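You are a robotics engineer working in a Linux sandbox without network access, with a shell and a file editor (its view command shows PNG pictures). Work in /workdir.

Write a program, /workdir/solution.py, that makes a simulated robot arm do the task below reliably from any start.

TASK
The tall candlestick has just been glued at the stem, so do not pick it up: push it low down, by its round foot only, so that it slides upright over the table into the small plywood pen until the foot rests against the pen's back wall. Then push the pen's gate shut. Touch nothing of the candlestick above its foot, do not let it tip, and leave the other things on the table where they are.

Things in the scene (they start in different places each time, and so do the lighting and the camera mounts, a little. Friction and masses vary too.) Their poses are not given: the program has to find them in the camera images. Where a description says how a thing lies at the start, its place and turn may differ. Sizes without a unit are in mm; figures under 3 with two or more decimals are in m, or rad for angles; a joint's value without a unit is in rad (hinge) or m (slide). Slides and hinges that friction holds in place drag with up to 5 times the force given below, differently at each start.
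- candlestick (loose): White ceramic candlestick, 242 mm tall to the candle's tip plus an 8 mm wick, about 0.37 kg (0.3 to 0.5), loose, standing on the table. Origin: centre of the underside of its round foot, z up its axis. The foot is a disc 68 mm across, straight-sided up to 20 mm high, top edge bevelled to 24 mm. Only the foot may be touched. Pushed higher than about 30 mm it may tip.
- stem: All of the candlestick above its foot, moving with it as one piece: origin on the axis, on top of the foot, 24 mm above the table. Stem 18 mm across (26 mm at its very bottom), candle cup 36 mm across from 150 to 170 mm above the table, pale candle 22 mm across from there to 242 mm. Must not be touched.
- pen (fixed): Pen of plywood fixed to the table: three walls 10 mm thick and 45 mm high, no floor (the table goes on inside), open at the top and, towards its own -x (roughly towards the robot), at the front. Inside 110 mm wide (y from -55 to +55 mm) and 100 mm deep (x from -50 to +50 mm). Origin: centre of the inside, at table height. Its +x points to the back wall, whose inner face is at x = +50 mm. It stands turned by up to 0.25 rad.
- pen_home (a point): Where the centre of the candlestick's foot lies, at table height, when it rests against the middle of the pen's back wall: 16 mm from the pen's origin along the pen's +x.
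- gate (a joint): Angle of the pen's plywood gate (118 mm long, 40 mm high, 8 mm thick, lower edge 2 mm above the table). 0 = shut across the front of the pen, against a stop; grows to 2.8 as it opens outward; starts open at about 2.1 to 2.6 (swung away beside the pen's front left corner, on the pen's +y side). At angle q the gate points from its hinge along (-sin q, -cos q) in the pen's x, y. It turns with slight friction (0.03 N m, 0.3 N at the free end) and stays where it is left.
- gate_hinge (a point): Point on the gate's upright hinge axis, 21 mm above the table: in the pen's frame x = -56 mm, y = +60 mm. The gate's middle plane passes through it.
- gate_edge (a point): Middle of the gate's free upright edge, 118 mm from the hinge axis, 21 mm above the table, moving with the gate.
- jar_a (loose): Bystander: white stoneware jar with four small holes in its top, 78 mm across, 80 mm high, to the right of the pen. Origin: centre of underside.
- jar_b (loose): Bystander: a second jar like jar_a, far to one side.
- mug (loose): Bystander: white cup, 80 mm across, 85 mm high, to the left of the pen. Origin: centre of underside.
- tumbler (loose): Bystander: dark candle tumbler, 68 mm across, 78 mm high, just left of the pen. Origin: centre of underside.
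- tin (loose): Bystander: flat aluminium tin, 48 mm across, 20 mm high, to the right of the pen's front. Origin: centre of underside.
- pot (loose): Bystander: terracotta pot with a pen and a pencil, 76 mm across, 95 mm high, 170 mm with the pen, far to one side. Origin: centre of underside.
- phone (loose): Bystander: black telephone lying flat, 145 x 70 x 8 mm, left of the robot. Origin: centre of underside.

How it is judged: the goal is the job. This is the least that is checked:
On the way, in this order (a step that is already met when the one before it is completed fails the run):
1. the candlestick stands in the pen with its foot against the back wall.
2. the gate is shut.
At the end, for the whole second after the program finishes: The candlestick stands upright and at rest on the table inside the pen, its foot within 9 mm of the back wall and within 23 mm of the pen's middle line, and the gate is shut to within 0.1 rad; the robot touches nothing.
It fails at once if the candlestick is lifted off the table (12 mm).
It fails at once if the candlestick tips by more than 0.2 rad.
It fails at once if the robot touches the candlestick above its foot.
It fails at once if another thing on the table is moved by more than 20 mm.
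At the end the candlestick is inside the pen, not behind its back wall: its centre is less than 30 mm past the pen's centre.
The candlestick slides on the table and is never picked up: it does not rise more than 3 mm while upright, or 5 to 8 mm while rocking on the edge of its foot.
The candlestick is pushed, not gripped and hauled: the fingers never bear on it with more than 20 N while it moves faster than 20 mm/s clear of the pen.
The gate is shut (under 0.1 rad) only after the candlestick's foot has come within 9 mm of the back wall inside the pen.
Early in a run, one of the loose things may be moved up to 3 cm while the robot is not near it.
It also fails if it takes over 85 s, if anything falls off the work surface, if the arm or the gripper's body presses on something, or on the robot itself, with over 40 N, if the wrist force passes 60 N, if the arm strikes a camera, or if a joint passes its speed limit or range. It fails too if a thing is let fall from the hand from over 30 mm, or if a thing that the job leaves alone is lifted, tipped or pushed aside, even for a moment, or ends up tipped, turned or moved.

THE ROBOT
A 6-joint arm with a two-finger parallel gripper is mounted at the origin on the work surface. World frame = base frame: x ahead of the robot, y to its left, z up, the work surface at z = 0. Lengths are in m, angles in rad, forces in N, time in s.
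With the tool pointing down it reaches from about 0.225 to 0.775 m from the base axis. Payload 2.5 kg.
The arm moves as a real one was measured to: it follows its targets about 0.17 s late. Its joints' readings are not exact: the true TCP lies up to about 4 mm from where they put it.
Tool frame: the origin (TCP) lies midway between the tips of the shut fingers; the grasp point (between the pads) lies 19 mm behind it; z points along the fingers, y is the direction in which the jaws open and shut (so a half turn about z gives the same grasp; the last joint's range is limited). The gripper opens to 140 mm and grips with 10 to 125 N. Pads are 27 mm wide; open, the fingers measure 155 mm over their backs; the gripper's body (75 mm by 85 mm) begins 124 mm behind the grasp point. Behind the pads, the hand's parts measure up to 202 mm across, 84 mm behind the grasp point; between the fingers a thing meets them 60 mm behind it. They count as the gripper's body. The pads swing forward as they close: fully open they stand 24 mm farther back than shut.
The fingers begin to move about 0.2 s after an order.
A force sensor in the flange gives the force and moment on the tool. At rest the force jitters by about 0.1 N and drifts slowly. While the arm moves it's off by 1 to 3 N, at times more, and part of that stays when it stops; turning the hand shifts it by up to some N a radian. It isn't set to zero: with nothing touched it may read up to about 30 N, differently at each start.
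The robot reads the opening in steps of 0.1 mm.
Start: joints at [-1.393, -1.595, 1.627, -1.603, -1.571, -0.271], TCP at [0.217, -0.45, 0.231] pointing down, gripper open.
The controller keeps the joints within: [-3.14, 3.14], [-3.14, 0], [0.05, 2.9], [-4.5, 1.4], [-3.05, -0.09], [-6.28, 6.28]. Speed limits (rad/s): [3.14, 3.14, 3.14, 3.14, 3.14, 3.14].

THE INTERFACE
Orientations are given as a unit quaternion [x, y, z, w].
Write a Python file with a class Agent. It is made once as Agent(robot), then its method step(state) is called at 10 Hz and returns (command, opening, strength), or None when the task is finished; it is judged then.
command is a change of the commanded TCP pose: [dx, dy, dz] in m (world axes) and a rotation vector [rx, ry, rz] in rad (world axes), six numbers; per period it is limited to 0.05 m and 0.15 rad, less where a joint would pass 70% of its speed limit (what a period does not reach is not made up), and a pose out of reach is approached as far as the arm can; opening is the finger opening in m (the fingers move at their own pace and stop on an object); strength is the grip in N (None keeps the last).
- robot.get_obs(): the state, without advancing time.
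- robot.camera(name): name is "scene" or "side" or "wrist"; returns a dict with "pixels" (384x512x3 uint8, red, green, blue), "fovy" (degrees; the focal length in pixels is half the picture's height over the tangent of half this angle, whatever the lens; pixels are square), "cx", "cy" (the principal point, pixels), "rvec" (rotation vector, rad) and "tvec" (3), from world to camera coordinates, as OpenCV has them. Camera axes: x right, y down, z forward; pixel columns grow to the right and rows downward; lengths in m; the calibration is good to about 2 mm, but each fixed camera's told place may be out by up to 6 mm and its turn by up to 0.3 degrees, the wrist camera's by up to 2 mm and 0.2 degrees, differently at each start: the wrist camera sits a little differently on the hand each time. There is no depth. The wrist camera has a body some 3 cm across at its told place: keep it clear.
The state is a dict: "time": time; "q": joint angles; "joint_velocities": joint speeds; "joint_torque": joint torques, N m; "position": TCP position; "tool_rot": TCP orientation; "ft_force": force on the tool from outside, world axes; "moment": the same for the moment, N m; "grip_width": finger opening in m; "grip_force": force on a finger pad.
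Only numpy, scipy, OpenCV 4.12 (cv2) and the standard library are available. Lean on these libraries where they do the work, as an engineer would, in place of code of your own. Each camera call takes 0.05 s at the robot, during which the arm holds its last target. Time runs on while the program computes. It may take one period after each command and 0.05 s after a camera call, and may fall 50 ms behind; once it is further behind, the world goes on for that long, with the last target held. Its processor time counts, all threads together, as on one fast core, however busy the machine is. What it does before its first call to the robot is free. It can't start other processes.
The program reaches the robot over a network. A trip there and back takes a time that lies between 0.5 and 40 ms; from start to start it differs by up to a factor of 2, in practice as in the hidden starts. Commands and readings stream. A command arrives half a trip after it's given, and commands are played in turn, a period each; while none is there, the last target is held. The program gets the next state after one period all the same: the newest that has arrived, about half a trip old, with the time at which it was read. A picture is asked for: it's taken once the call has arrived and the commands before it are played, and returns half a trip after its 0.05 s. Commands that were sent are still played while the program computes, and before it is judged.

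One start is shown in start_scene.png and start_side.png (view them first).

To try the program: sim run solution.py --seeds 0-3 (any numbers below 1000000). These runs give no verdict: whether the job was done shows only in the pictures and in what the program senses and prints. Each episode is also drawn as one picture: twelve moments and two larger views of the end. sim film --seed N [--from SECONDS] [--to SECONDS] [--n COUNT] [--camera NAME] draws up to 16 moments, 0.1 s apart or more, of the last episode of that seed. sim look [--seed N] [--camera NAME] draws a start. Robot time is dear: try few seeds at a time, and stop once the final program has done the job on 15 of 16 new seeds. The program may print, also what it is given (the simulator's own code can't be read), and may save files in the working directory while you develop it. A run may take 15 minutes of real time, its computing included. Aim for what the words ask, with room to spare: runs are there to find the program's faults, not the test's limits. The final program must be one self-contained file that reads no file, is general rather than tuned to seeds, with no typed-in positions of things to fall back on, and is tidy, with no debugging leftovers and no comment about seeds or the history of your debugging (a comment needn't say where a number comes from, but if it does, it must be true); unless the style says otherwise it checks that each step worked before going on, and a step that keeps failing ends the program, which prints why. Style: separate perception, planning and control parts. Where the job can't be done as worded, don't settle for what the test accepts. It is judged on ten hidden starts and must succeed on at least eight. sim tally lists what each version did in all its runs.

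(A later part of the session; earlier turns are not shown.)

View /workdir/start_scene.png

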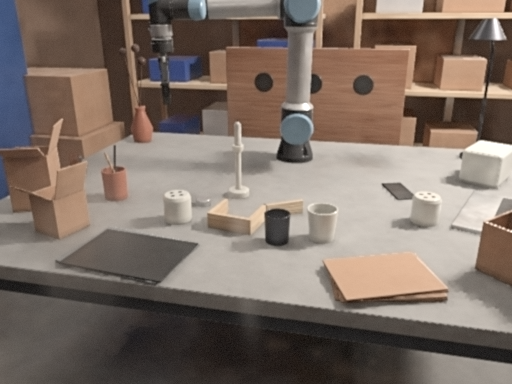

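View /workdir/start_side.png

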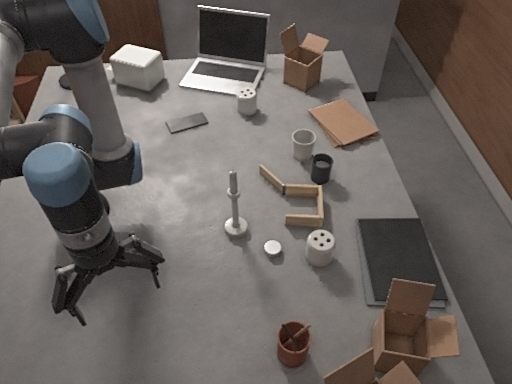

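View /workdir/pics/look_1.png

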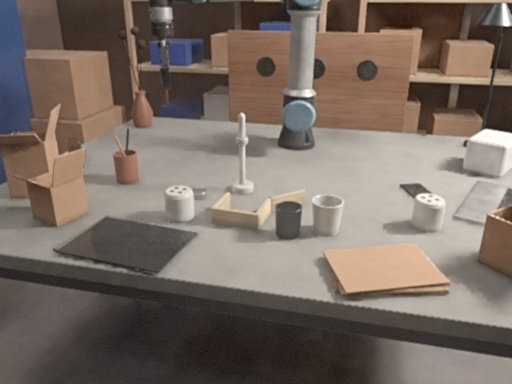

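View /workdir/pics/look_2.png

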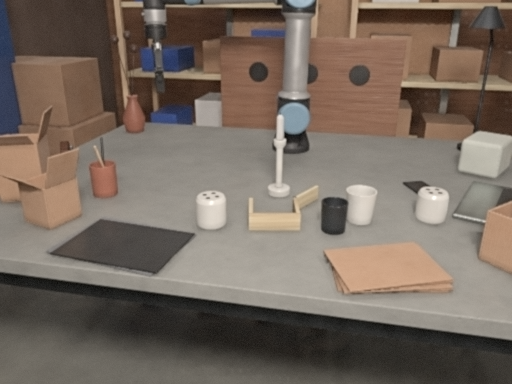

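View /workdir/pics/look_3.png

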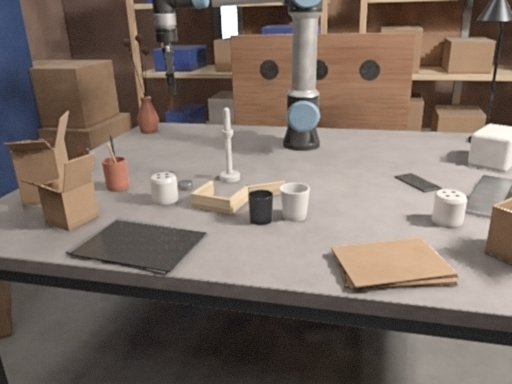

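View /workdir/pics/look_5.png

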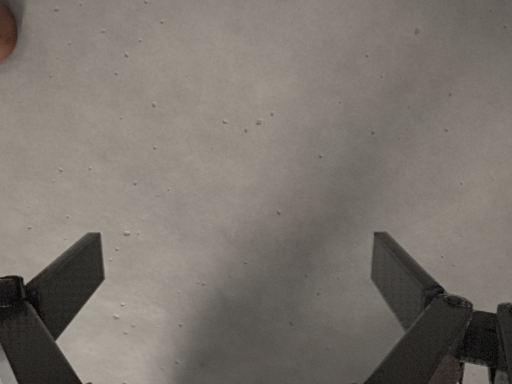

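```bash
cd /workdir; mkdir -p data dev; cat > dev/grab.py <<'E'
import numpy as np, pickle, time, os
class Agent:
    def __init__(s, robot): s.r=robot
    def step(s, st):
        d={n:s.r.camera(n) for n in ("scene","side","wrist")}
        d['st']=st
        n=len(os.listdir('/workdir/data'))
        f='/workdir/data/start_%d.pkl'%int(time.time()*1000)
        pickle.dump(d,open(f,'wb'))
        print(f, st)
        for n in ("scene","side","wrist"): print(n,{k:v for k,v in d[n].items() if k!='pixels'})
        return None
E
time sim run dev/grab.py --seeds 0-7; ls data pics
```

```text
seed 0: ran (1.47 s)
  peaks (forces smoothed over 0.04 s; joint_speed as a share of its limit): {'wrist_N': 0.02, 'joint_speed': 0.0}
  printed:
    /workdir/data/start_1799215259534.pkl {'time': 0.0, 'q': array([-1.393296, -1.5945  ,  1.6272  , -1.6035  , -1.5708  , -0.271308]), 'joint_velocities': array([ 0.00056508, -0.00018323, -0.00010828, -0.00097478, -0.00018355,
           -0.00013826]), 'joint_torque': array([ 3.27182238e-02, -2.26623983e+01, -2.37010908e+01, -2.68089026e+00,
           -1.65090974e-02,  1.59861822e-02]), 'position': array([ 0.21695029, -0.45048976,  0.23119886]), 'tool_rot': array([ 8.46726693e-01, -5.32028107e-01, -1.21780933e-07,  2.59449172e-06]), 'ft_force': array([ 3.23529288,  5.62669748, -9.38698347]), 'moment': array([ 0.17708453, -0.02371837,  0.04810783]), 'grip_force': 0.0, 'grip_width': 0.14003000000000002}
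    scene {'fovy': 45.6230878866534, 'cx': 259.50198074085154, 'cy': 185.3917545485625, 'rvec': array([ 1.33149277,  1.69065415, -1.12761282]), 'tvec': array([ 0.14421743, -0.15640852,  1.8591222 ])}
    side {'fovy': 48.608020377969964, 'cx': 261.0360348509866, 'cy': 195.82595953177295, 'rvec': array([ 2.405748  , -0.15229205,  0.06540041]), 'tvec': array([-0.55316603,  0.05553015,  1.26287421])}
    wrist {'fovy': 50.4823720497614, 'cx': 251.192256986302, 'cy': 195.51579241312788, 'rvec': array([-0.68237119,  2.98915782,  0.36380991]), 'tvec': array([-0.00849597,  0.45426183,  0.58078547])}
seed 1: ran (1.47 s)
  peaks (forces smoothed over 0.04 s; joint_speed as a share of its limit): {'wrist_N': 0.02, 'joint_speed': 0.0}
  printed:
    /workdir/data/start_1799215260025.pkl {'time': 0.0, 'q': array([-1.393296, -1.5945  ,  1.6272  , -1.6035  , -1.5708  , -0.271296]), 'joint_velocities': array([ 2.47569146e-05,  1.97660614e-04,  6.96047689e-06, -6.82105482e-04,
            1.31998988e-03,  5.43499611e-04]), 'joint_torque': array([  0.04139876, -22.71488942, -23.6812788 ,  -2.67494558,
             0.02772496,   0.03725111]), 'position': array([ 0.21695029, -0.45048976,  0.23119886]), 'tool_rot': array([ 8.46723501e-01, -5.32033187e-01, -1.21765366e-07,  2.59449245e-06]), 'ft_force': array([ 0.67448199, -5.78585158, -2.43194005]), 'moment': array([0.02261926, 0.01102795, 0.00056812]), 'grip_force': 0.0, 'grip_width': 0.14003000000000002}
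    scene {'fovy': 45.6230878866534, 'cx': 259.50198074085154, 'cy': 185.3917545485625, 'rvec': array([ 1.33503914,  1.65676941, -1.12892873]), 'tvec': array([ 0.12907871, -0.15473639,  1.84950715])}
    side {'fovy': 48.608020377969964, 'cx': 261.0360348509866, 'cy': 195.82595953177295, 'rvec': array([ 2.41326388, -0.19561676,  0.04790902]), 'tvec': array([-0.54735442,  0.08209264,  1.26581134])}
    wrist {'fovy': 50.4823720497614, 'cx': 251.192256986302, 'cy': 195.51579241312788, 'rvec': array([-0.68237119,  2.98915782,  0.36380991]), 'tvec': array([-0.00849552,  0.45426205,  0.5807848 ])}
seed 2: ran (1.47 s)
  peaks (forces smoothed over 0.04 s; joint_speed as a share of its limit): {'wrist_N': 0.02, 'joint_speed': 0.0}
  printed:
    /workdir/data/start_1799215259436.pkl {'time': 0.0, 'q': array([-1.393296, -1.5945  ,  1.6272  , -1.6035  , -1.5708  , -0.271296]), 'joint_velocities': array([-7.26796781e-05, -2.90172424e-04,  1.17104982e-03, -3.67675162e-04,
            9.41391877e-04, -7.12786729e-04]), 'joint_torque': array([ 3.28620259e-02, -2.27501745e+01, -2.37026551e+01, -2.68168826e+00,
           -1.28768876e-02, -2.88602032e-02]), 'position': array([ 0.21695029, -0.45048976,  0.23119886]), 'tool_rot': array([ 8.46723501e-01, -5.32033187e-01, -1.21765366e-07,  2.59449245e-06]), 'ft_force': array([-0.24718302, -1.8580106 , -8.16789626]), 'moment': array([ 0.05782998, -0.1174972 ,  0.0267093 ]), 'grip_force': 0.0, 'grip_width': 0.14003000000000002}
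    scene {'fovy': 45.6230878866534, 'cx': 259.50198074085154, 'cy': 185.3917545485625, 'rvec': array([ 1.34800104,  1.68239145, -1.16123084]), 'tvec': array([ 0.16520671, -0.16809063,  1.87079207])}
    side {'fovy': 48.608020377969964, 'cx': 261.0360348509866, 'cy': 195.82595953177295, 'rvec': array([ 2.43646036, -0.17835317,  0.0779299 ]), 'tvec': array([-0.56811026,  0.05988942,  1.27244939])}
    wrist {'fovy': 50.4823720497614, 'cx': 251.192256986302, 'cy': 195.51579241312788, 'rvec': array([-0.68237119,  2.98915782,  0.36380991]), 'tvec': array([-0.00849507,  0.45426286,  0.58078421])}
seed 3: ran (1.47 s)
  peaks (forces smoothed over 0.04 s; joint_speed as a share of its limit): {'wrist_N': 0.02, 'joint_speed': 0.0}
  printed:
    /workdir/data/start_1799215259528.pkl {'time': 0.0, 'q': array([-1.393296, -1.5945  ,  1.6272  , -1.6035  , -1.5708  , -0.271296]), 'joint_velocities': array([-0.00020136,  0.00045032,  0.00075969, -0.00021214,  0.0003136 ,
           -0.0005293 ]), 'joint_torque': array([-6.41296616e-04, -2.28094570e+01, -2.37116732e+01, -2.63677915e+00,
            6.01258379e-03, -5.76608252e-03]), 'position': array([ 0.21695029, -0.45048976,  0.23119886]), 'tool_rot': array([ 8.46723501e-01, -5.32033187e-01, -1.21765366e-07,  2.59449245e-06]), 'ft_force': array([2.78405881, 0.27309826, 0.81528253]), 'moment': array([-0.01265112, -0.03563018,  0.03020246]), 'grip_force': 0.0, 'grip_width': 0.14003000000000002}
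    scene {'fovy': 45.6230878866534, 'cx': 259.50198074085154, 'cy': 185.3917545485625, 'rvec': array([ 1.34284599,  1.68323139, -1.14154665]), 'tvec': array([ 0.16171593, -0.17036706,  1.8689962 ])}
    side {'fovy': 48.608020377969964, 'cx': 261.0360348509866, 'cy': 195.82595953177295, 'rvec': array([ 2.41716612, -0.16677831,  0.0736474 ]), 'tvec': array([-0.54216784,  0.06053486,  1.24470806])}
    wrist {'fovy': 50.4823720497614, 'cx': 251.192256986302, 'cy': 195.51579241312788, 'rvec': array([-0.68237119,  2.98915782,  0.36380991]), 'tvec': array([-0.00849572,  0.4542623 ,  0.58078514])}
seed 4: ran (1.53 s, 0.07 s of it while the program computed)
  peaks (forces smoothed over 0.04 s; joint_speed as a share of its limit): {'wrist_N': 0.02, 'joint_speed': 0.0}
  printed:
    /workdir/data/start_1799215277235.pkl {'time': 0.0, 'q': array([-1.393296, -1.5945  ,  1.6272  , -1.6035  , -1.5708  , -0.271296]), 'joint_velocities': array([ 8.89619471e-05,  2.44947131e-04,  4.51936610e-04, -9.98354598e-04,
            1.07320752e-04,  4.76016682e-05]), 'joint_torque': array([ 2.58810345e-02, -2.27812331e+01, -2.37118525e+01, -2.66581409e+00,
           -4.86757328e-02, -2.19306473e-02]), 'position': array([ 0.21695029, -0.45048976,  0.23119886]), 'tool_rot': array([ 8.46723501e-01, -5.32033187e-01, -1.21765366e-07,  2.59449245e-06]), 'ft_force': array([-7.25130486, -0.86510088, -2.04475632]), 'moment': array([-0.03581379,  0.19613989,  0.06359864]), 'grip_force': 0.0, 'grip_width': 0.14003000000000002}
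    scene {'fovy': 45.6230878866534, 'cx': 259.50198074085154, 'cy': 185.3917545485625, 'rvec': array([ 1.337466  ,  1.66105738, -1.15363049]), 'tvec': array([ 0.12536593, -0.13409733,  1.87514328])}
    side {'fovy': 48.608020377969964, 'cx': 261.0360348509866, 'cy': 195.82595953177295, 'rvec': array([ 2.4179177 , -0.10191191,  0.03740389]), 'tvec': array([-0.52679847,  0.03755903,  1.3118855 ])}
    wrist {'fovy': 50.4823720497614, 'cx': 251.192256986302, 'cy': 195.51579241312788, 'rvec': array([-0.68237099,  2.98915787,  0.36380963]), 'tvec': array([-0.00849544,  0.45426192,  0.58078466])}
seed 5: ran (1.55 s, 0.07 s of it while the program computed)
  peaks (forces smoothed over 0.04 s; joint_speed as a share of its limit): {'wrist_N': 0.02, 'joint_speed': 0.0}
  printed:
    /workdir/data/start_1799215278240.pkl {'time': 0.0, 'q': array([-1.393296, -1.5945  ,  1.6272  , -1.6035  , -1.5708  , -0.271296]), 'joint_velocities': array([ 0.00038667,  0.00088454,  0.00029325, -0.00134696,  0.00070876,
           -0.00015054]), 'joint_torque': array([ 2.98405246e-02, -2.28545987e+01, -2.37519466e+01, -2.64736417e+00,
           -5.94194335e-02,  1.86105788e-02]), 'position': array([ 0.21695029, -0.45048976,  0.23119886]), 'tool_rot': array([ 8.46723501e-01, -5.32033187e-01, -1.21765366e-07,  2.59449245e-06]), 'ft_force': array([ 1.04149899, -6.52858758, -1.36551408]), 'moment': array([-0.46439027, -0.04238523, -0.16594048]), 'grip_force': 0.0, 'grip_width': 0.14003000000000002}
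    scene {'fovy': 45.6230878866534, 'cx': 259.50198074085154, 'cy': 185.3917545485625, 'rvec': array([ 1.30776208,  1.6875432 , -1.1326125 ]), 'tvec': array([ 0.16541279, -0.13899458,  1.85934048])}
    side {'fovy': 48.608020377969964, 'cx': 261.0360348509866, 'cy': 195.82595953177295, 'rvec': array([ 2.40177905, -0.2030166 ,  0.05460218]), 'tvec': array([-0.53794663,  0.09707191,  1.26762053])}
    wrist {'fovy': 50.4823720497614, 'cx': 251.192256986302, 'cy': 195.51579241312788, 'rvec': array([-0.68237115,  2.98915793,  0.36381002]), 'tvec': array([-0.00849525,  0.45426277,  0.58078462])}
seed 6: ran (1.55 s, 0.07 s of it while the program computed)
  peaks (forces smoothed over 0.04 s; joint_speed as a share of its limit): {'wrist_N': 0.02, 'joint_speed': 0.0}
  printed:
    /workdir/data/start_1799215277493.pkl {'time': 0.0, 'q': array([-1.393296, -1.5945  ,  1.6272  , -1.6035  , -1.5708  , -0.271296]), 'joint_velocities': array([-0.00024804,  0.00073358,  0.00073174, -0.00106005,  0.00021763,
            0.00010589]), 'joint_torque': array([ 1.34336144e-02, -2.27854580e+01, -2.37053036e+01, -2.62830145e+00,
            2.54327786e-02,  1.78739440e-02]), 'position': array([ 0.21695029, -0.45048976,  0.23119886]), 'tool_rot': array([ 8.46723501e-01, -5.32033187e-01, -1.21765366e-07,  2.59449245e-06]), 'ft_force': array([-2.69288078,  7.67546917,  0.80551399]), 'moment': array([ 0.23316044,  0.0976006 , -0.24121981]), 'grip_force': 0.0, 'grip_width': 0.14003000000000002}
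    scene {'fovy': 45.6230878866534, 'cx': 259.50198074085154, 'cy': 185.3917545485625, 'rvec': array([ 1.34075916,  1.67844372, -1.12640258]), 'tvec': array([ 0.13428413, -0.15922689,  1.85833769])}
    side {'fovy': 48.608020377969964, 'cx': 261.0360348509866, 'cy': 195.82595953177295, 'rvec': array([ 2.40649261, -0.10460188,  0.07155862]), 'tvec': array([-0.5439815 ,  0.04904129,  1.27627707])}
    wrist {'fovy': 50.4823720497614, 'cx': 251.192256986302, 'cy': 195.51579241312788, 'rvec': array([-0.68237115,  2.98915793,  0.36381002]), 'tvec': array([-0.00849548,  0.4542621 ,  0.58078489])}
seed 7: ran (1.47 s)
  peaks (forces smoothed over 0.04 s; joint_speed as a share of its limit): {'wrist_N': 0.02, 'joint_speed': 0.0}
  printed:
    /workdir/data/start_1799215278678.pkl {'time': 0.0, 'q': array([-1.393296, -1.5945  ,  1.6272  , -1.6035  , -1.5708  , -0.271296]), 'joint_velocities': array([-1.37216343e-04,  8.94400555e-05,  7.15463779e-04, -5.79219995e-04,
            1.11583507e-03, -5.89907222e-04]), 'joint_torque': array([  0.02484163, -22.74032645, -23.73774876,  -2.59012633,
            -0.04354905,  -0.05569414]), 'position': array([ 0.21695029, -0.45048976,  0.23119886]), 'tool_rot': array([ 8.46723501e-01, -5.32033187e-01, -1.21765366e-07,  2.59449245e-06]), 'ft_force': array([ 1.6501317 , -5.3553993 ,  0.52264966]), 'moment': array([-0.11473221, -0.04823854, -0.06644175]), 'grip_force': 0.0, 'grip_width': 0.14003000000000002}
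    scene {'fovy': 45.6230878866534, 'cx': 259.50198074085154, 'cy': 185.3917545485625, 'rvec': array([ 1.35237113,  1.65638264, -1.16297187]), 'tvec': array([ 0.15205668, -0.15256872,  1.83831725])}
    side {'fovy': 48.608020377969964, 'cx': 261.0360348509866, 'cy': 195.82595953177295, 'rvec': array([ 2.40743893, -0.19152586,  0.0448884 ]), 'tvec': array([-0.52891376,  0.07590213,  1.28392335])}
    wrist {'fovy': 50.4823720497614, 'cx': 251.192256986302, 'cy': 195.51579241312788, 'rvec': array([-0.68237119,  2.98915782,  0.36380991]), 'tvec': array([-0.00849515,  0.4542621 ,  0.58078425])}
8 run
data:
start_1799215259436.pkl
start_1799215259528.pkl
start_1799215259534.pkl
start_1799215260025.pkl
start_1799215277235.pkl
start_1799215277493.pkl
start_1799215278240.pkl
start_1799215278678.pkl

pics:
look_1.png
look_2.png
look_3.png
look_4.png
look_5.png

real	0m38.318s
user	0m0.047s
sys	0m0.013s
```

```bash
cd /workdir/data; i=0; for t in 259534 260025 259436 259528 277235 278240 277493 278678; do mv start_1799215$t.pkl s$i.pkl; i=$((i+1)); done; cd ..; cat > dev/v1.py <<'E'
import pickle,cv2,numpy as np
from scipy.spatial.transform import Rotation as R
D=[pickle.load(open(f'data/s{i}.pkl','rb')) for i in range(8)]
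d=D[0]
Rt=R.from_quat(d['st']['tool_rot']).as_matrix();p=d['st']['position']
for n in ('scene','side','wrist'):
    c=d[n];Rc=R.from_rotvec(c['rvec']).as_matrix();C=-Rc.T@c['tvec'];print(n,C,Rc[2])
print(Rt.T@(C-p), Rt.T@Rc.T, Rt)
def ortho(c,z=0.02):
    f=192/np.tan(np.radians(c['fovy']/2));K=np.array([[f,0,c['cx']],[0,f,c['cy']],[0,0,1]])
    Rc=R.from_rotvec(c['rvec']).as_matrix()
    A=np.array([[0.001,0,0.3],[0,-0.001,0.15],[0,0,z],[0,0,1]])
    H=K@np.c_[Rc,c['tvec']]@A
    return cv2.warpPerspective(c['pixels'],H,(500,500),flags=cv2.WARP_INVERSE_MAP|cv2.INTER_CUBIC)
im=np.vstack([np.hstack([ortho(D[r*4+k]['side']) for k in range(4)]) for r in range(2)])
cv2.imwrite('pics/o.png',im[...,::-1])
im=np.vstack([np.hstack([cv2.resize(D[r*4+k]['scene']['pixels'][90:260,160:360],None,fx=2.5,fy=2.5,interpolation=cv2.INTER_CUBIC) for k in range(4)]) for r in range(2)])
cv2.imwrite('pics/o2.png',im[...,::-1])
E
python3 dev/v1.py
```

View /workdir/pics/o.png

View /workdir/pics/o2.png

```text
scene [1.76660748 0.26357743 0.55787329] [-0.90158896 -0.20938788 -0.37854203]
side [ 0.44088424 -0.8663773   0.9792543 ] [ 0.08933798  0.66240939 -0.74379603]
wrist [ 0.24429422 -0.52647894  0.45483846] [-0.10432571  0.2160492  -0.97079292]
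[ 0.08032846  0.0083362  -0.22363935] [[ 9.28064833e-05 -9.70792334e-01 -2.39921311e-01]
 [ 9.99999969e-01  3.44702392e-05  2.47343749e-04]
 [-2.31849271e-04 -2.39921326e-01  9.70792307e-01]] [[ 4.33892187e-01 -9.00964800e-01 -2.96691537e-06]
 [-9.00964800e-01 -4.33892187e-01 -4.26406903e-06]
 [ 2.55445470e-06  4.52323254e-06 -1.00000000e+00]]
```

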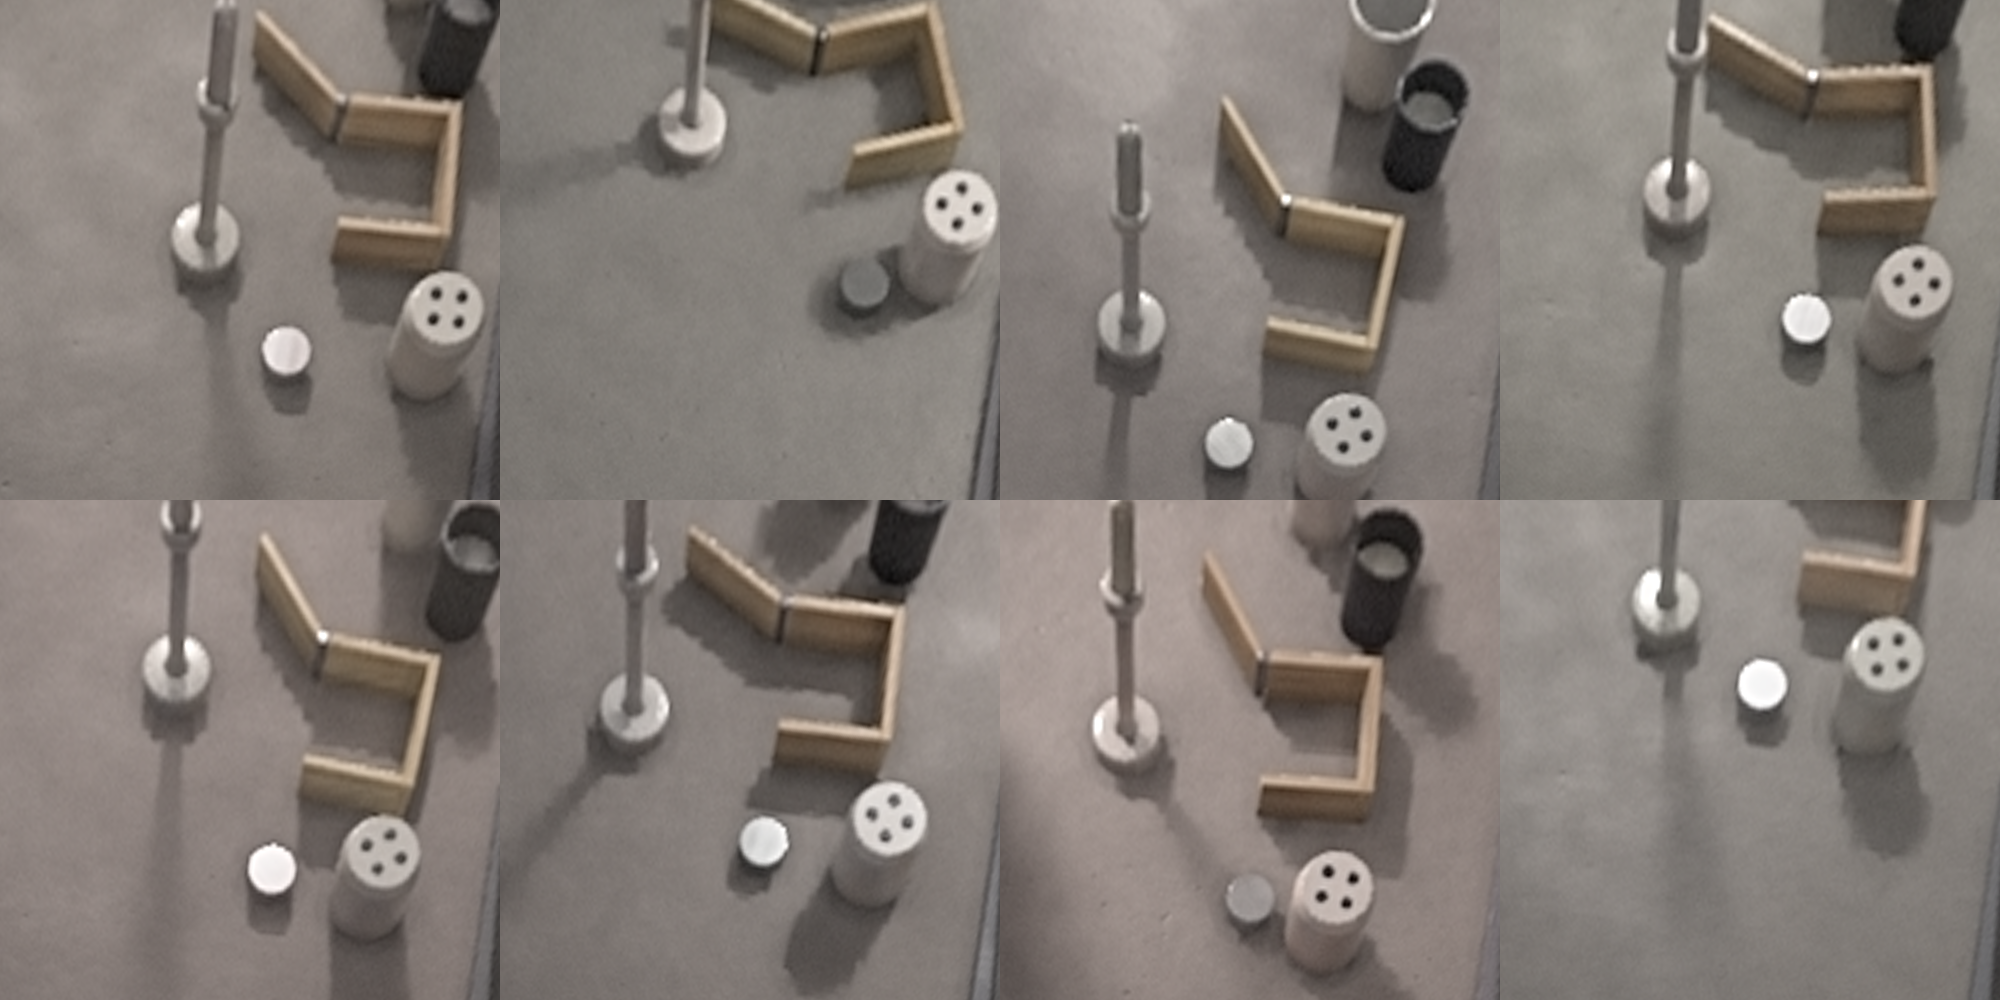

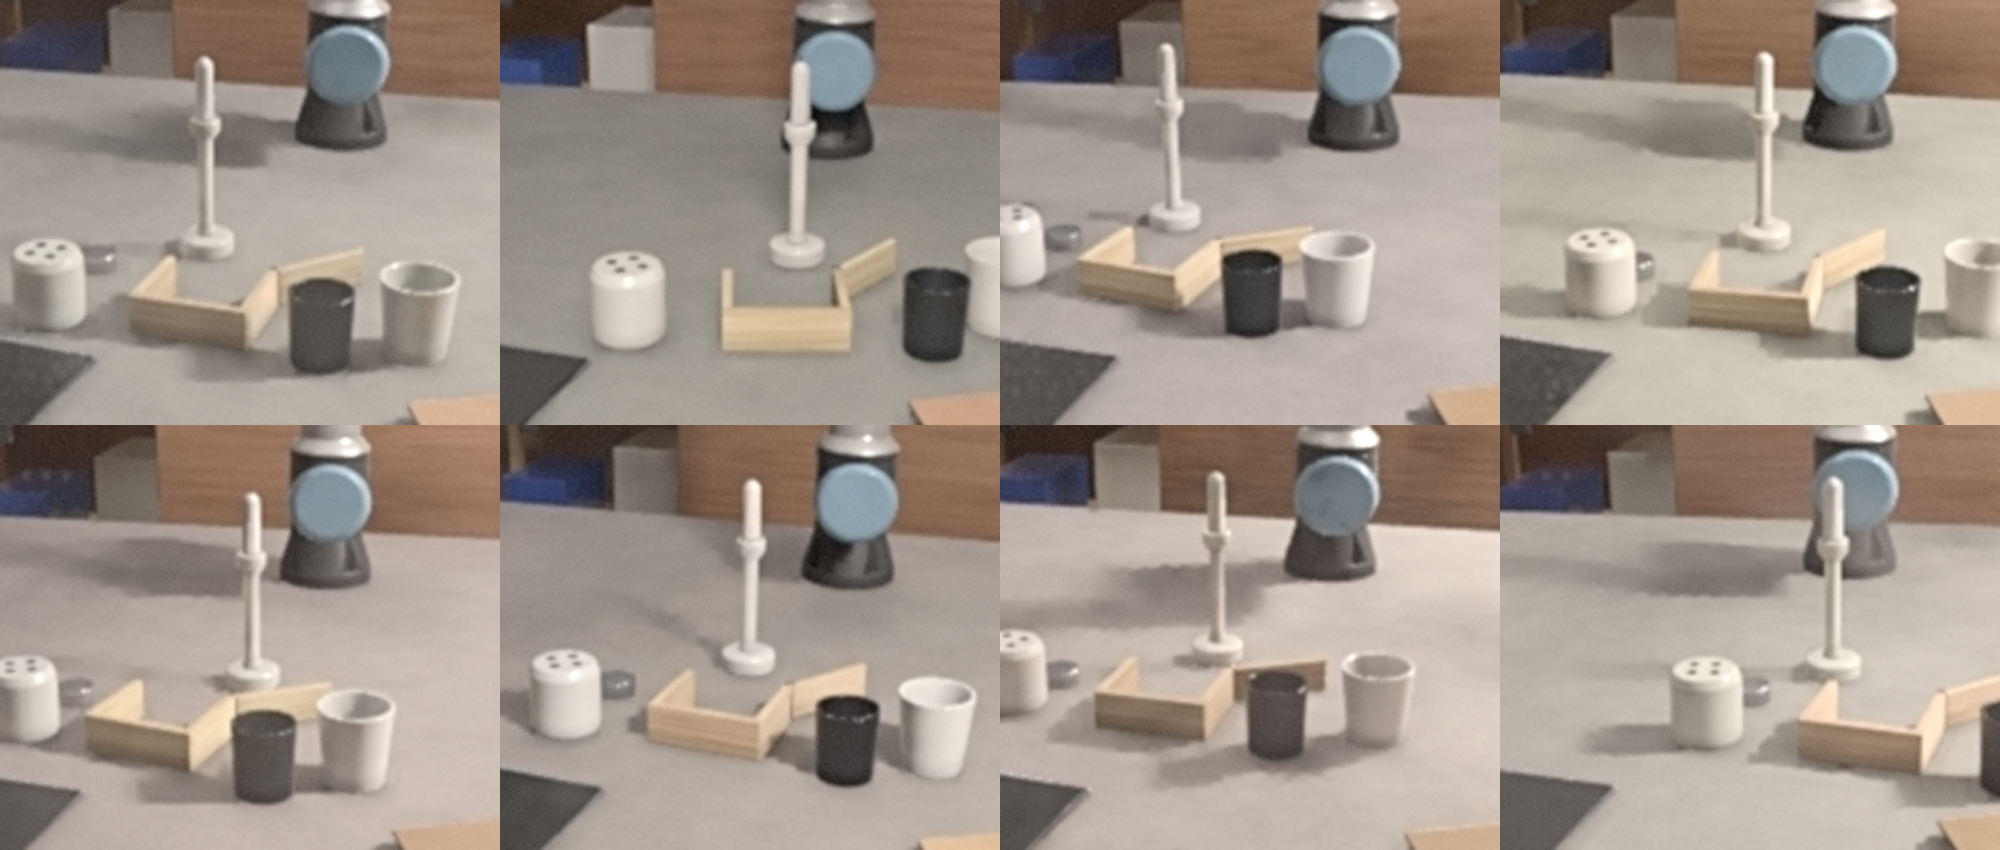

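```bash
cd /workdir; cat > dev/perc.py <<'E'
from dataclasses import dataclass, replace
import cv2
import numpy as np
from scipy.ndimage import map_coordinates
from scipy.optimize import minimize
from scipy.spatial.transform import Rotation

FOOT_RADIUS = 0.034
WALL_HEIGHT = 0.045
WALLS = [(-0.05, 0.06, -0.065, -0.055), (-0.05, 0.06, 0.055, 0.065), (0.05, 0.06, -0.065, 0.065)]
HINGE = np.array([-0.056, 0.060])
GATE_LENGTH, GATE_THICKNESS, GATE_HEIGHTS = 0.118, 0.008, (0.002, 0.042)

def unit(a): return np.array([np.cos(a), np.sin(a)])
def turn(a): return np.array([[np.cos(a), -np.sin(a)], [np.sin(a), np.cos(a)]])

@dataclass(frozen=True)
class Pen:
    x: float
    y: float
    yaw: float
    gate: float
    def to_world(self, p): return np.asarray(p) @ turn(self.yaw).T + (self.x, self.y)
    def to_local(self, p): return (np.asarray(p) - (self.x, self.y)) @ turn(self.yaw)
    def boxes(self):
        outlines = [([(x0, y0), (x1, y0), (x1, y1), (x0, y1)], (0, WALL_HEIGHT)) for x0, x1, y0, y1 in WALLS]
        along = -np.array([np.sin(self.gate), np.cos(self.gate)])*GATE_LENGTH
        across = np.array([np.cos(self.gate), -np.sin(self.gate)])*GATE_THICKNESS/2
        outlines.append((HINGE+np.array([across,-across,along-across,along+across]), GATE_HEIGHTS))
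        return np.array([[(*p, z) for p in self.to_world(o) for z in zs] for o, zs in outlines])

class View:
    def __init__(self, shot):
        self.rgb = shot["pixels"].astype(np.float32)
        f = self.rgb.shape[0] / 2 / np.tan(np.radians(shot["fovy"]) / 2)
        K = np.array([[f, 0, shot["cx"]], [0, f, shot["cy"]], [0, 0, 1]])
        R = Rotation.from_rotvec(shot["rvec"]).as_matrix()
        self.P = K @ np.c_[R, shot["tvec"]]
        self.centre = -R.T @ shot["tvec"]
        smooth = cv2.GaussianBlur(self.rgb, (0, 0), 0.7)
        warmth = (smooth[..., 0] - smooth[..., 2]) / (smooth.sum(2) + 30)
        self.warmth = warmth-np.median(warmth)
        self.wood = np.clip((self.warmth-0.03)/0.05,0,1)
    def project(self, pts):
        h = pts @ self.P[:, :3].T + self.P[:, 3]
        return h[..., :2] / h[..., 2:]
E
cat > dev/v2.py <<'E'
import pickle,sys;sys.path.insert(0,'dev')
from perc import *
D=[pickle.load(open(f'data/s{i}.pkl','rb')) for i in range(8)]
im=np.vstack([np.hstack([np.clip(View(D[r*4+k]['side']).warmth*1000+50,0,255) for k in range(4)]) for r in range(2)])
cv2.imwrite('pics/o.png',im.astype(np.uint8))
E
python3 dev/v2.py
```

View /workdir/pics/o.png

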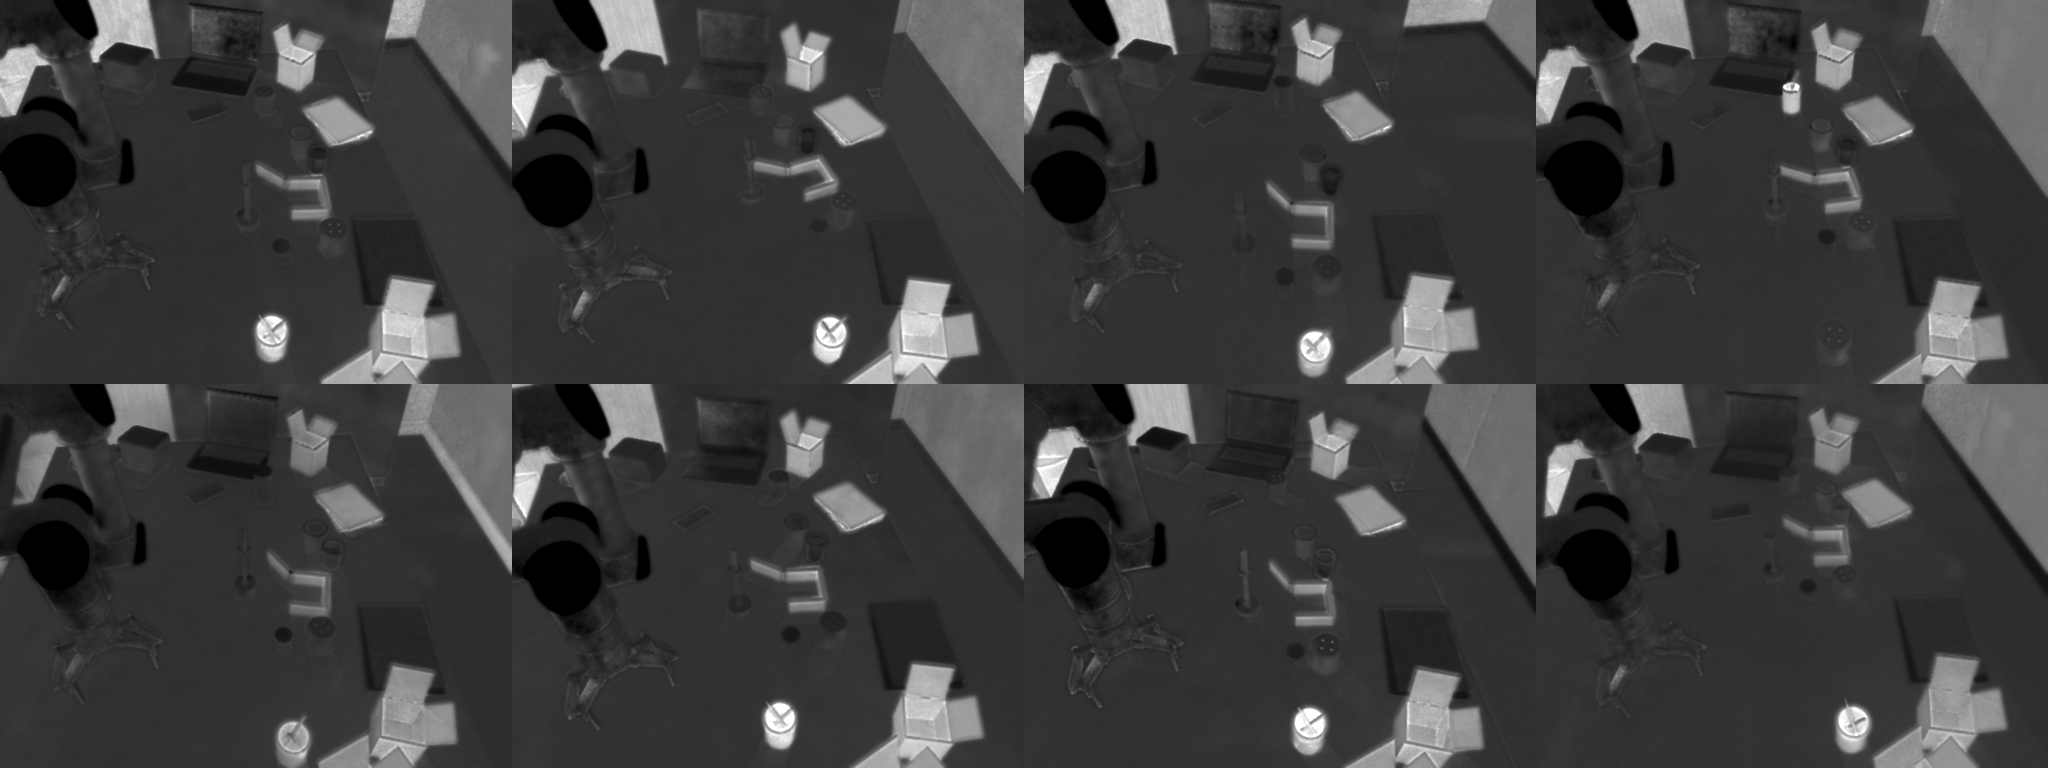

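```bash
cd /workdir; cat > dev/perc.py <<'E'
from dataclasses import astuple, dataclass, replace

import cv2
import numpy as np
from scipy.ndimage import map_coordinates
from scipy.optimize import minimize
from scipy.spatial.transform import Rotation

FOOT_RADIUS = 0.034
# Upright cylinders (radius, bottom, top) that make up the candlestick.
CANDLESTICK = [(FOOT_RADIUS, 0.0, 0.020), (0.009, 0.030, 0.150), (0.018, 0.150, 0.170), (0.011, 0.170, 0.235)]
WALL_HEIGHT = 0.045
WALLS = [(-0.05, 0.06, -0.065, -0.055), (-0.05, 0.06, 0.055, 0.065), (0.05, 0.06, -0.065, 0.065)]
PEN_OUTLINE = np.array([(-50, -65), (60, -65), (60, 65), (-50, 65), (-50, 55), (50, 55), (50, -55), (-50, -55)]) / 1000
HINGE = np.array([-0.056, 0.060])
GATE_LENGTH, GATE_THICKNESS, GATE_HEIGHTS = 0.118, 0.008, (0.002, 0.042)
UP = np.array([0.0, 0.0, 1.0])

def unit(a): return np.array([np.cos(a), np.sin(a)])
def turn(a): return np.array([[np.cos(a), -np.sin(a)], [np.sin(a), np.cos(a)]])
def at_height(xy, z):
    xy = np.asarray(xy, float)
    return np.concatenate([xy, np.broadcast_to(z, xy.shape[:-1])[..., None]], axis=-1)
def gate_axes(angle):
    return -np.array([np.sin(angle), np.cos(angle)]), np.array([-np.cos(angle), np.sin(angle)])

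@dataclass(frozen=True)
class Pen:
    x: float
    y: float
    yaw: float
    def to_world(self, p): return np.asarray(p) @ turn(self.yaw).T + (self.x, self.y)
    def to_local(self, p): return (np.asarray(p) - (self.x, self.y)) @ turn(self.yaw)

class View:
    def __init__(self, shot):
        self.rgb = rgb = shot["pixels"].astype(np.float32)
        f = rgb.shape[0] / 2 / np.tan(np.radians(shot["fovy"]) / 2)
        K = np.array([[f, 0, shot["cx"]], [0, f, shot["cy"]], [0, 0, 1]])
        R = Rotation.from_rotvec(shot["rvec"]).as_matrix()
        self.P = K @ np.c_[R, shot["tvec"]]
        self.centre = -R.T @ shot["tvec"]
        smooth = cv2.GaussianBlur(rgb, (0, 0), 0.7)
        warmth = (smooth[..., 0] - smooth[..., 2]) / (smooth.sum(2) + 30)
        self.warmth = warmth-np.median(warmth)
        self.wood = np.clip((self.warmth-0.025)/0.04,0,1)
    def project(self, pts):
        h = pts @ self.P[:, :3].T + self.P[:, 3]
        return h[..., :2] / h[..., 2:]
    def sample(self, image, pts):
        uv = self.project(pts)
        return map_coordinates(image, [uv[..., 1], uv[..., 0]], order=1)

def search_pen(view):
    cell = 0.003
    xs, ys = np.arange(0.2, 0.95, cell), np.arange(-0.5, 0.5, cell)
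    grid = np.stack(np.meshgrid(xs, ys), -1)
    footprint = np.min([view.sample(view.wood, at_height(grid, z)) for z in (0.005, 0.022, 0.040)], axis=0)
    half = 32
    best = (-1, None)
    for yaw in np.arange(-0.35, 0.36, 0.035):
        template = np.zeros((2 * half + 1,) * 2, np.uint8)
        cv2.fillPoly(template, [np.round((PEN_OUTLINE @ turn(yaw).T / cell + half) * 16).astype(np.int32)], 255, cv2.LINE_AA, 4)
        match = cv2.matchTemplate(footprint, template.astype(np.float32), cv2.TM_CCOEFF)/template.sum()
        _, score, _, (i, j) = cv2.minMaxLoc(match)
        if score > best[0]:
            best = (score, Pen(xs[i + half], ys[j + half], yaw))
    return best
E
cat > dev/v2.py <<'E'
import pickle,sys,time;sys.path.insert(0,'dev')
from perc import *
for i in range(8):
    d=pickle.load(open(f'data/s{i}.pkl','rb'));t=time.time()
    print(search_pen(View(d['side'])),search_pen(View(d['scene'])),time.time()-t)
E
python3 dev/v2.py | sed 's/np.float64//g'
cat > dev/grab2.py <<'E'
import sys,pickle,time; sys.path.insert(0,'/workdir/dev')
from perc import *
def tool(heading,tilt):
    return Rotation.from_euler('ZY',[heading,np.pi-tilt])
class Agent:
    def __init__(s,r): s.r=r; s.g=s.run(); s.op=0.14; s.log=[]
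    def step(s,st):
        s.st=st; s.log.append(st)
        return next(s.g,None)
    def move(s,p,R,T):
        p0,R0=s.p,s.R; rv=(R*R0.inv()).as_rotvec(); n=int(T*10)
        u=np.linspace(0,1,n+1); u=u*u*(3-2*u)
        for du in np.diff(u): yield np.r_[(p-p0)*du,rv*du],s.op,None
        s.p,s.R=p,R
    def wait(s,n):
        for _ in range(n):
            yield np.zeros(6),s.op,None
        print(round(s.st['time'],1),(s.st['position']-s.p).round(4),(Rotation.from_quat(s.st['tool_rot'])*s.R.inv()).as_rotvec().round(4),s.st['q'].round(2),s.st['ft_force'].round(1))
    def run(s):
        s.p=s.st['position'];s.R=Rotation.from_quat(s.st['tool_rot'])
        d={n:s.r.camera(n) for n in ('side','scene')}
        sc,pen=search_pen(View(d['side'])); d['pen']=astuple(pen)
        yield from s.move(np.r_[s.p[:2],0.31],Rotation.from_rotvec([0,0,-0.5])*s.R,1.0)
        yield from s.move(np.r_[pen.to_world([-0.13,0.02]),0.31],tool(pen.yaw,0),3.0)
        yield from s.wait(6)
        d['wrist']=s.r.camera('wrist');d['st']=s.st
        d['side2']=s.r.camera('side');d['scene2']=s.r.camera('scene')
        d['log']=s.log
        pickle.dump(d,open('/workdir/data/w_%.3f_%.3f.pkl'%(pen.x,pen.y),'wb'))
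E

```

```text
(0.5708090161080328, Pen(x=(0.6860000000000004), y=(-0.04099999999999959), yaw=(-0.1399999999999998))) (0.30345825922062136, Pen(x=(0.8510000000000006), y=(0.34900000000000075), yaw=(0.2800000000000006))) 0.28613710403442383
(0.5983409101871503, Pen(x=(0.6800000000000004), y=(0.046000000000000485), yaw=(0.24500000000000055))) (0.3570621201524214, Pen(x=(0.6890000000000005), y=(0.04900000000000049), yaw=(0.24500000000000055))) 0.14213943481445312
(0.5336970826935732, Pen(x=(0.6230000000000004), y=(-0.14299999999999968), yaw=(-0.17499999999999982))) (0.38665321437281286, Pen(x=(0.6260000000000003), y=(-0.13099999999999967), yaw=(-0.2799999999999999))) 0.1485893726348877
(0.5724575606696201, Pen(x=(0.6650000000000005), y=(-0.007999999999999563), yaw=(0.035000000000000364))) (0.2985257641350029, Pen(x=(0.6710000000000005), y=(0.001000000000000445), yaw=(-0.0349999999999997))) 0.17304611206054688
(0.42965157258095016, Pen(x=(0.6560000000000004), y=(-0.07999999999999963), yaw=(-0.17499999999999982))) (0.29138219298668727, Pen(x=(0.8510000000000006), y=(0.34300000000000075), yaw=(0.35000000000000064))) 0.15819692611694336
(0.5159953172782875, Pen(x=(0.6260000000000003), y=(-0.043999999999999595), yaw=(-0.1399999999999998))) (0.4292262706671963, Pen(x=(0.6260000000000003), y=(-0.0469999999999996), yaw=(-0.10499999999999976))) 0.2145683765411377
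(0.5415306982036726, Pen(x=(0.6140000000000003), y=(-0.09499999999999964), yaw=(-0.0349999999999997))) (0.2462006549660517, Pen(x=(0.8510000000000006), y=(0.33400000000000074), yaw=(0.2800000000000006))) 0.2708730697631836
(0.5099682291193569, Pen(x=(0.6530000000000005), y=(0.11800000000000055), yaw=(-0.1399999999999998))) (0.28671721003155354, Pen(x=(0.6500000000000004), y=(0.12700000000000056), yaw=(-0.10499999999999976))) 0.17229056358337402
```

```bash
cd /workdir; time sim run dev/grab2.py --seeds 1-4; ls data pics; python3 - <<'E'
import pickle,glob,cv2,numpy as np
ims=[cv2.resize(pickle.load(open(f,'rb'))['wrist']['pixels'],None,fx=2,fy=2,interpolation=cv2.INTER_CUBIC) for f in sorted(glob.glob('data/w_*'))]
cv2.imwrite('pics/o.png',np.vstack([np.hstack(ims[:2]),np.hstack(ims[2:4])])[...,::-1])
E
```

View /workdir/pics/o.png

```text
seed 1: ran (6.32 s, 0.13 s of it while the program computed)
  peaks (forces smoothed over 0.04 s; joint_speed as a share of its limit): {'wrist_N': 0.5, 'joint_speed': 0.42}
  printed:
    4.8 [-0. -0. -0.] [-0.  0.  0.] [-0.18 -1.46  1.28 -1.4  -1.57  2.71] [-4.9 -4.5 -2.9]
seed 2: ran (6.32 s, 0.13 s of it while the program computed)
  peaks (forces smoothed over 0.04 s; joint_speed as a share of its limit): {'wrist_N': 0.45, 'joint_speed': 0.42}
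  printed:
    4.8 [-0. -0. -0.] [-0. -0.  0.] [-0.47 -1.56  1.39 -1.4  -1.57  2.85] [-1.8 -1.8 -7.5]
seed 3: ran (6.4 s, 0.21 s of it while the program computed)
  peaks (forces smoothed over 0.04 s; joint_speed as a share of its limit): {'wrist_N': 0.47, 'joint_speed': 0.44}
  printed:
    4.9 [-0. -0.  0.] [-0. -0.  0.] [-0.24 -1.5   1.33 -1.4  -1.57  2.87] [ 1.7 -1.6  0.3]
seed 4: ran (6.33 s, 0.16 s of it while the program computed)
  peaks (forces smoothed over 0.04 s; joint_speed as a share of its limit): {'wrist_N': 0.45, 'joint_speed': 0.45}
  printed:
    4.9 [-0. -0. -0.] [-0.  0.  0.] [-0.33 -1.5   1.33 -1.4  -1.57  2.99] [-4.4  3.6 -2.3]
seed 1 drawn, picture: /workdir/pics/film_12_1.png
seed 2 drawn, picture: /workdir/pics/film_12_2.png
seed 3 drawn, picture: /workdir/pics/film_12_3.png
seed 4 drawn, picture: /workdir/pics/film_12_4.png
4 run
data:
s0.pkl
s1.pkl
s2.pkl
s3.pkl
s4.pkl
s5.pkl
s6.pkl
s7.pkl
w_0.623_-0.143.pkl
w_0.656_-0.080.pkl
w_0.665_-0.008.pkl
w_0.680_0.046.pkl

pics:
film_12_1.png
film_12_2.png
film_12_3.png
film_12_4.png
look_1.png
look_2.png
look_3.png
look_4.png
look_5.png
o.png
o2.png

real	0m52.603s
user	0m0.040s
sys	0m0.008s
```

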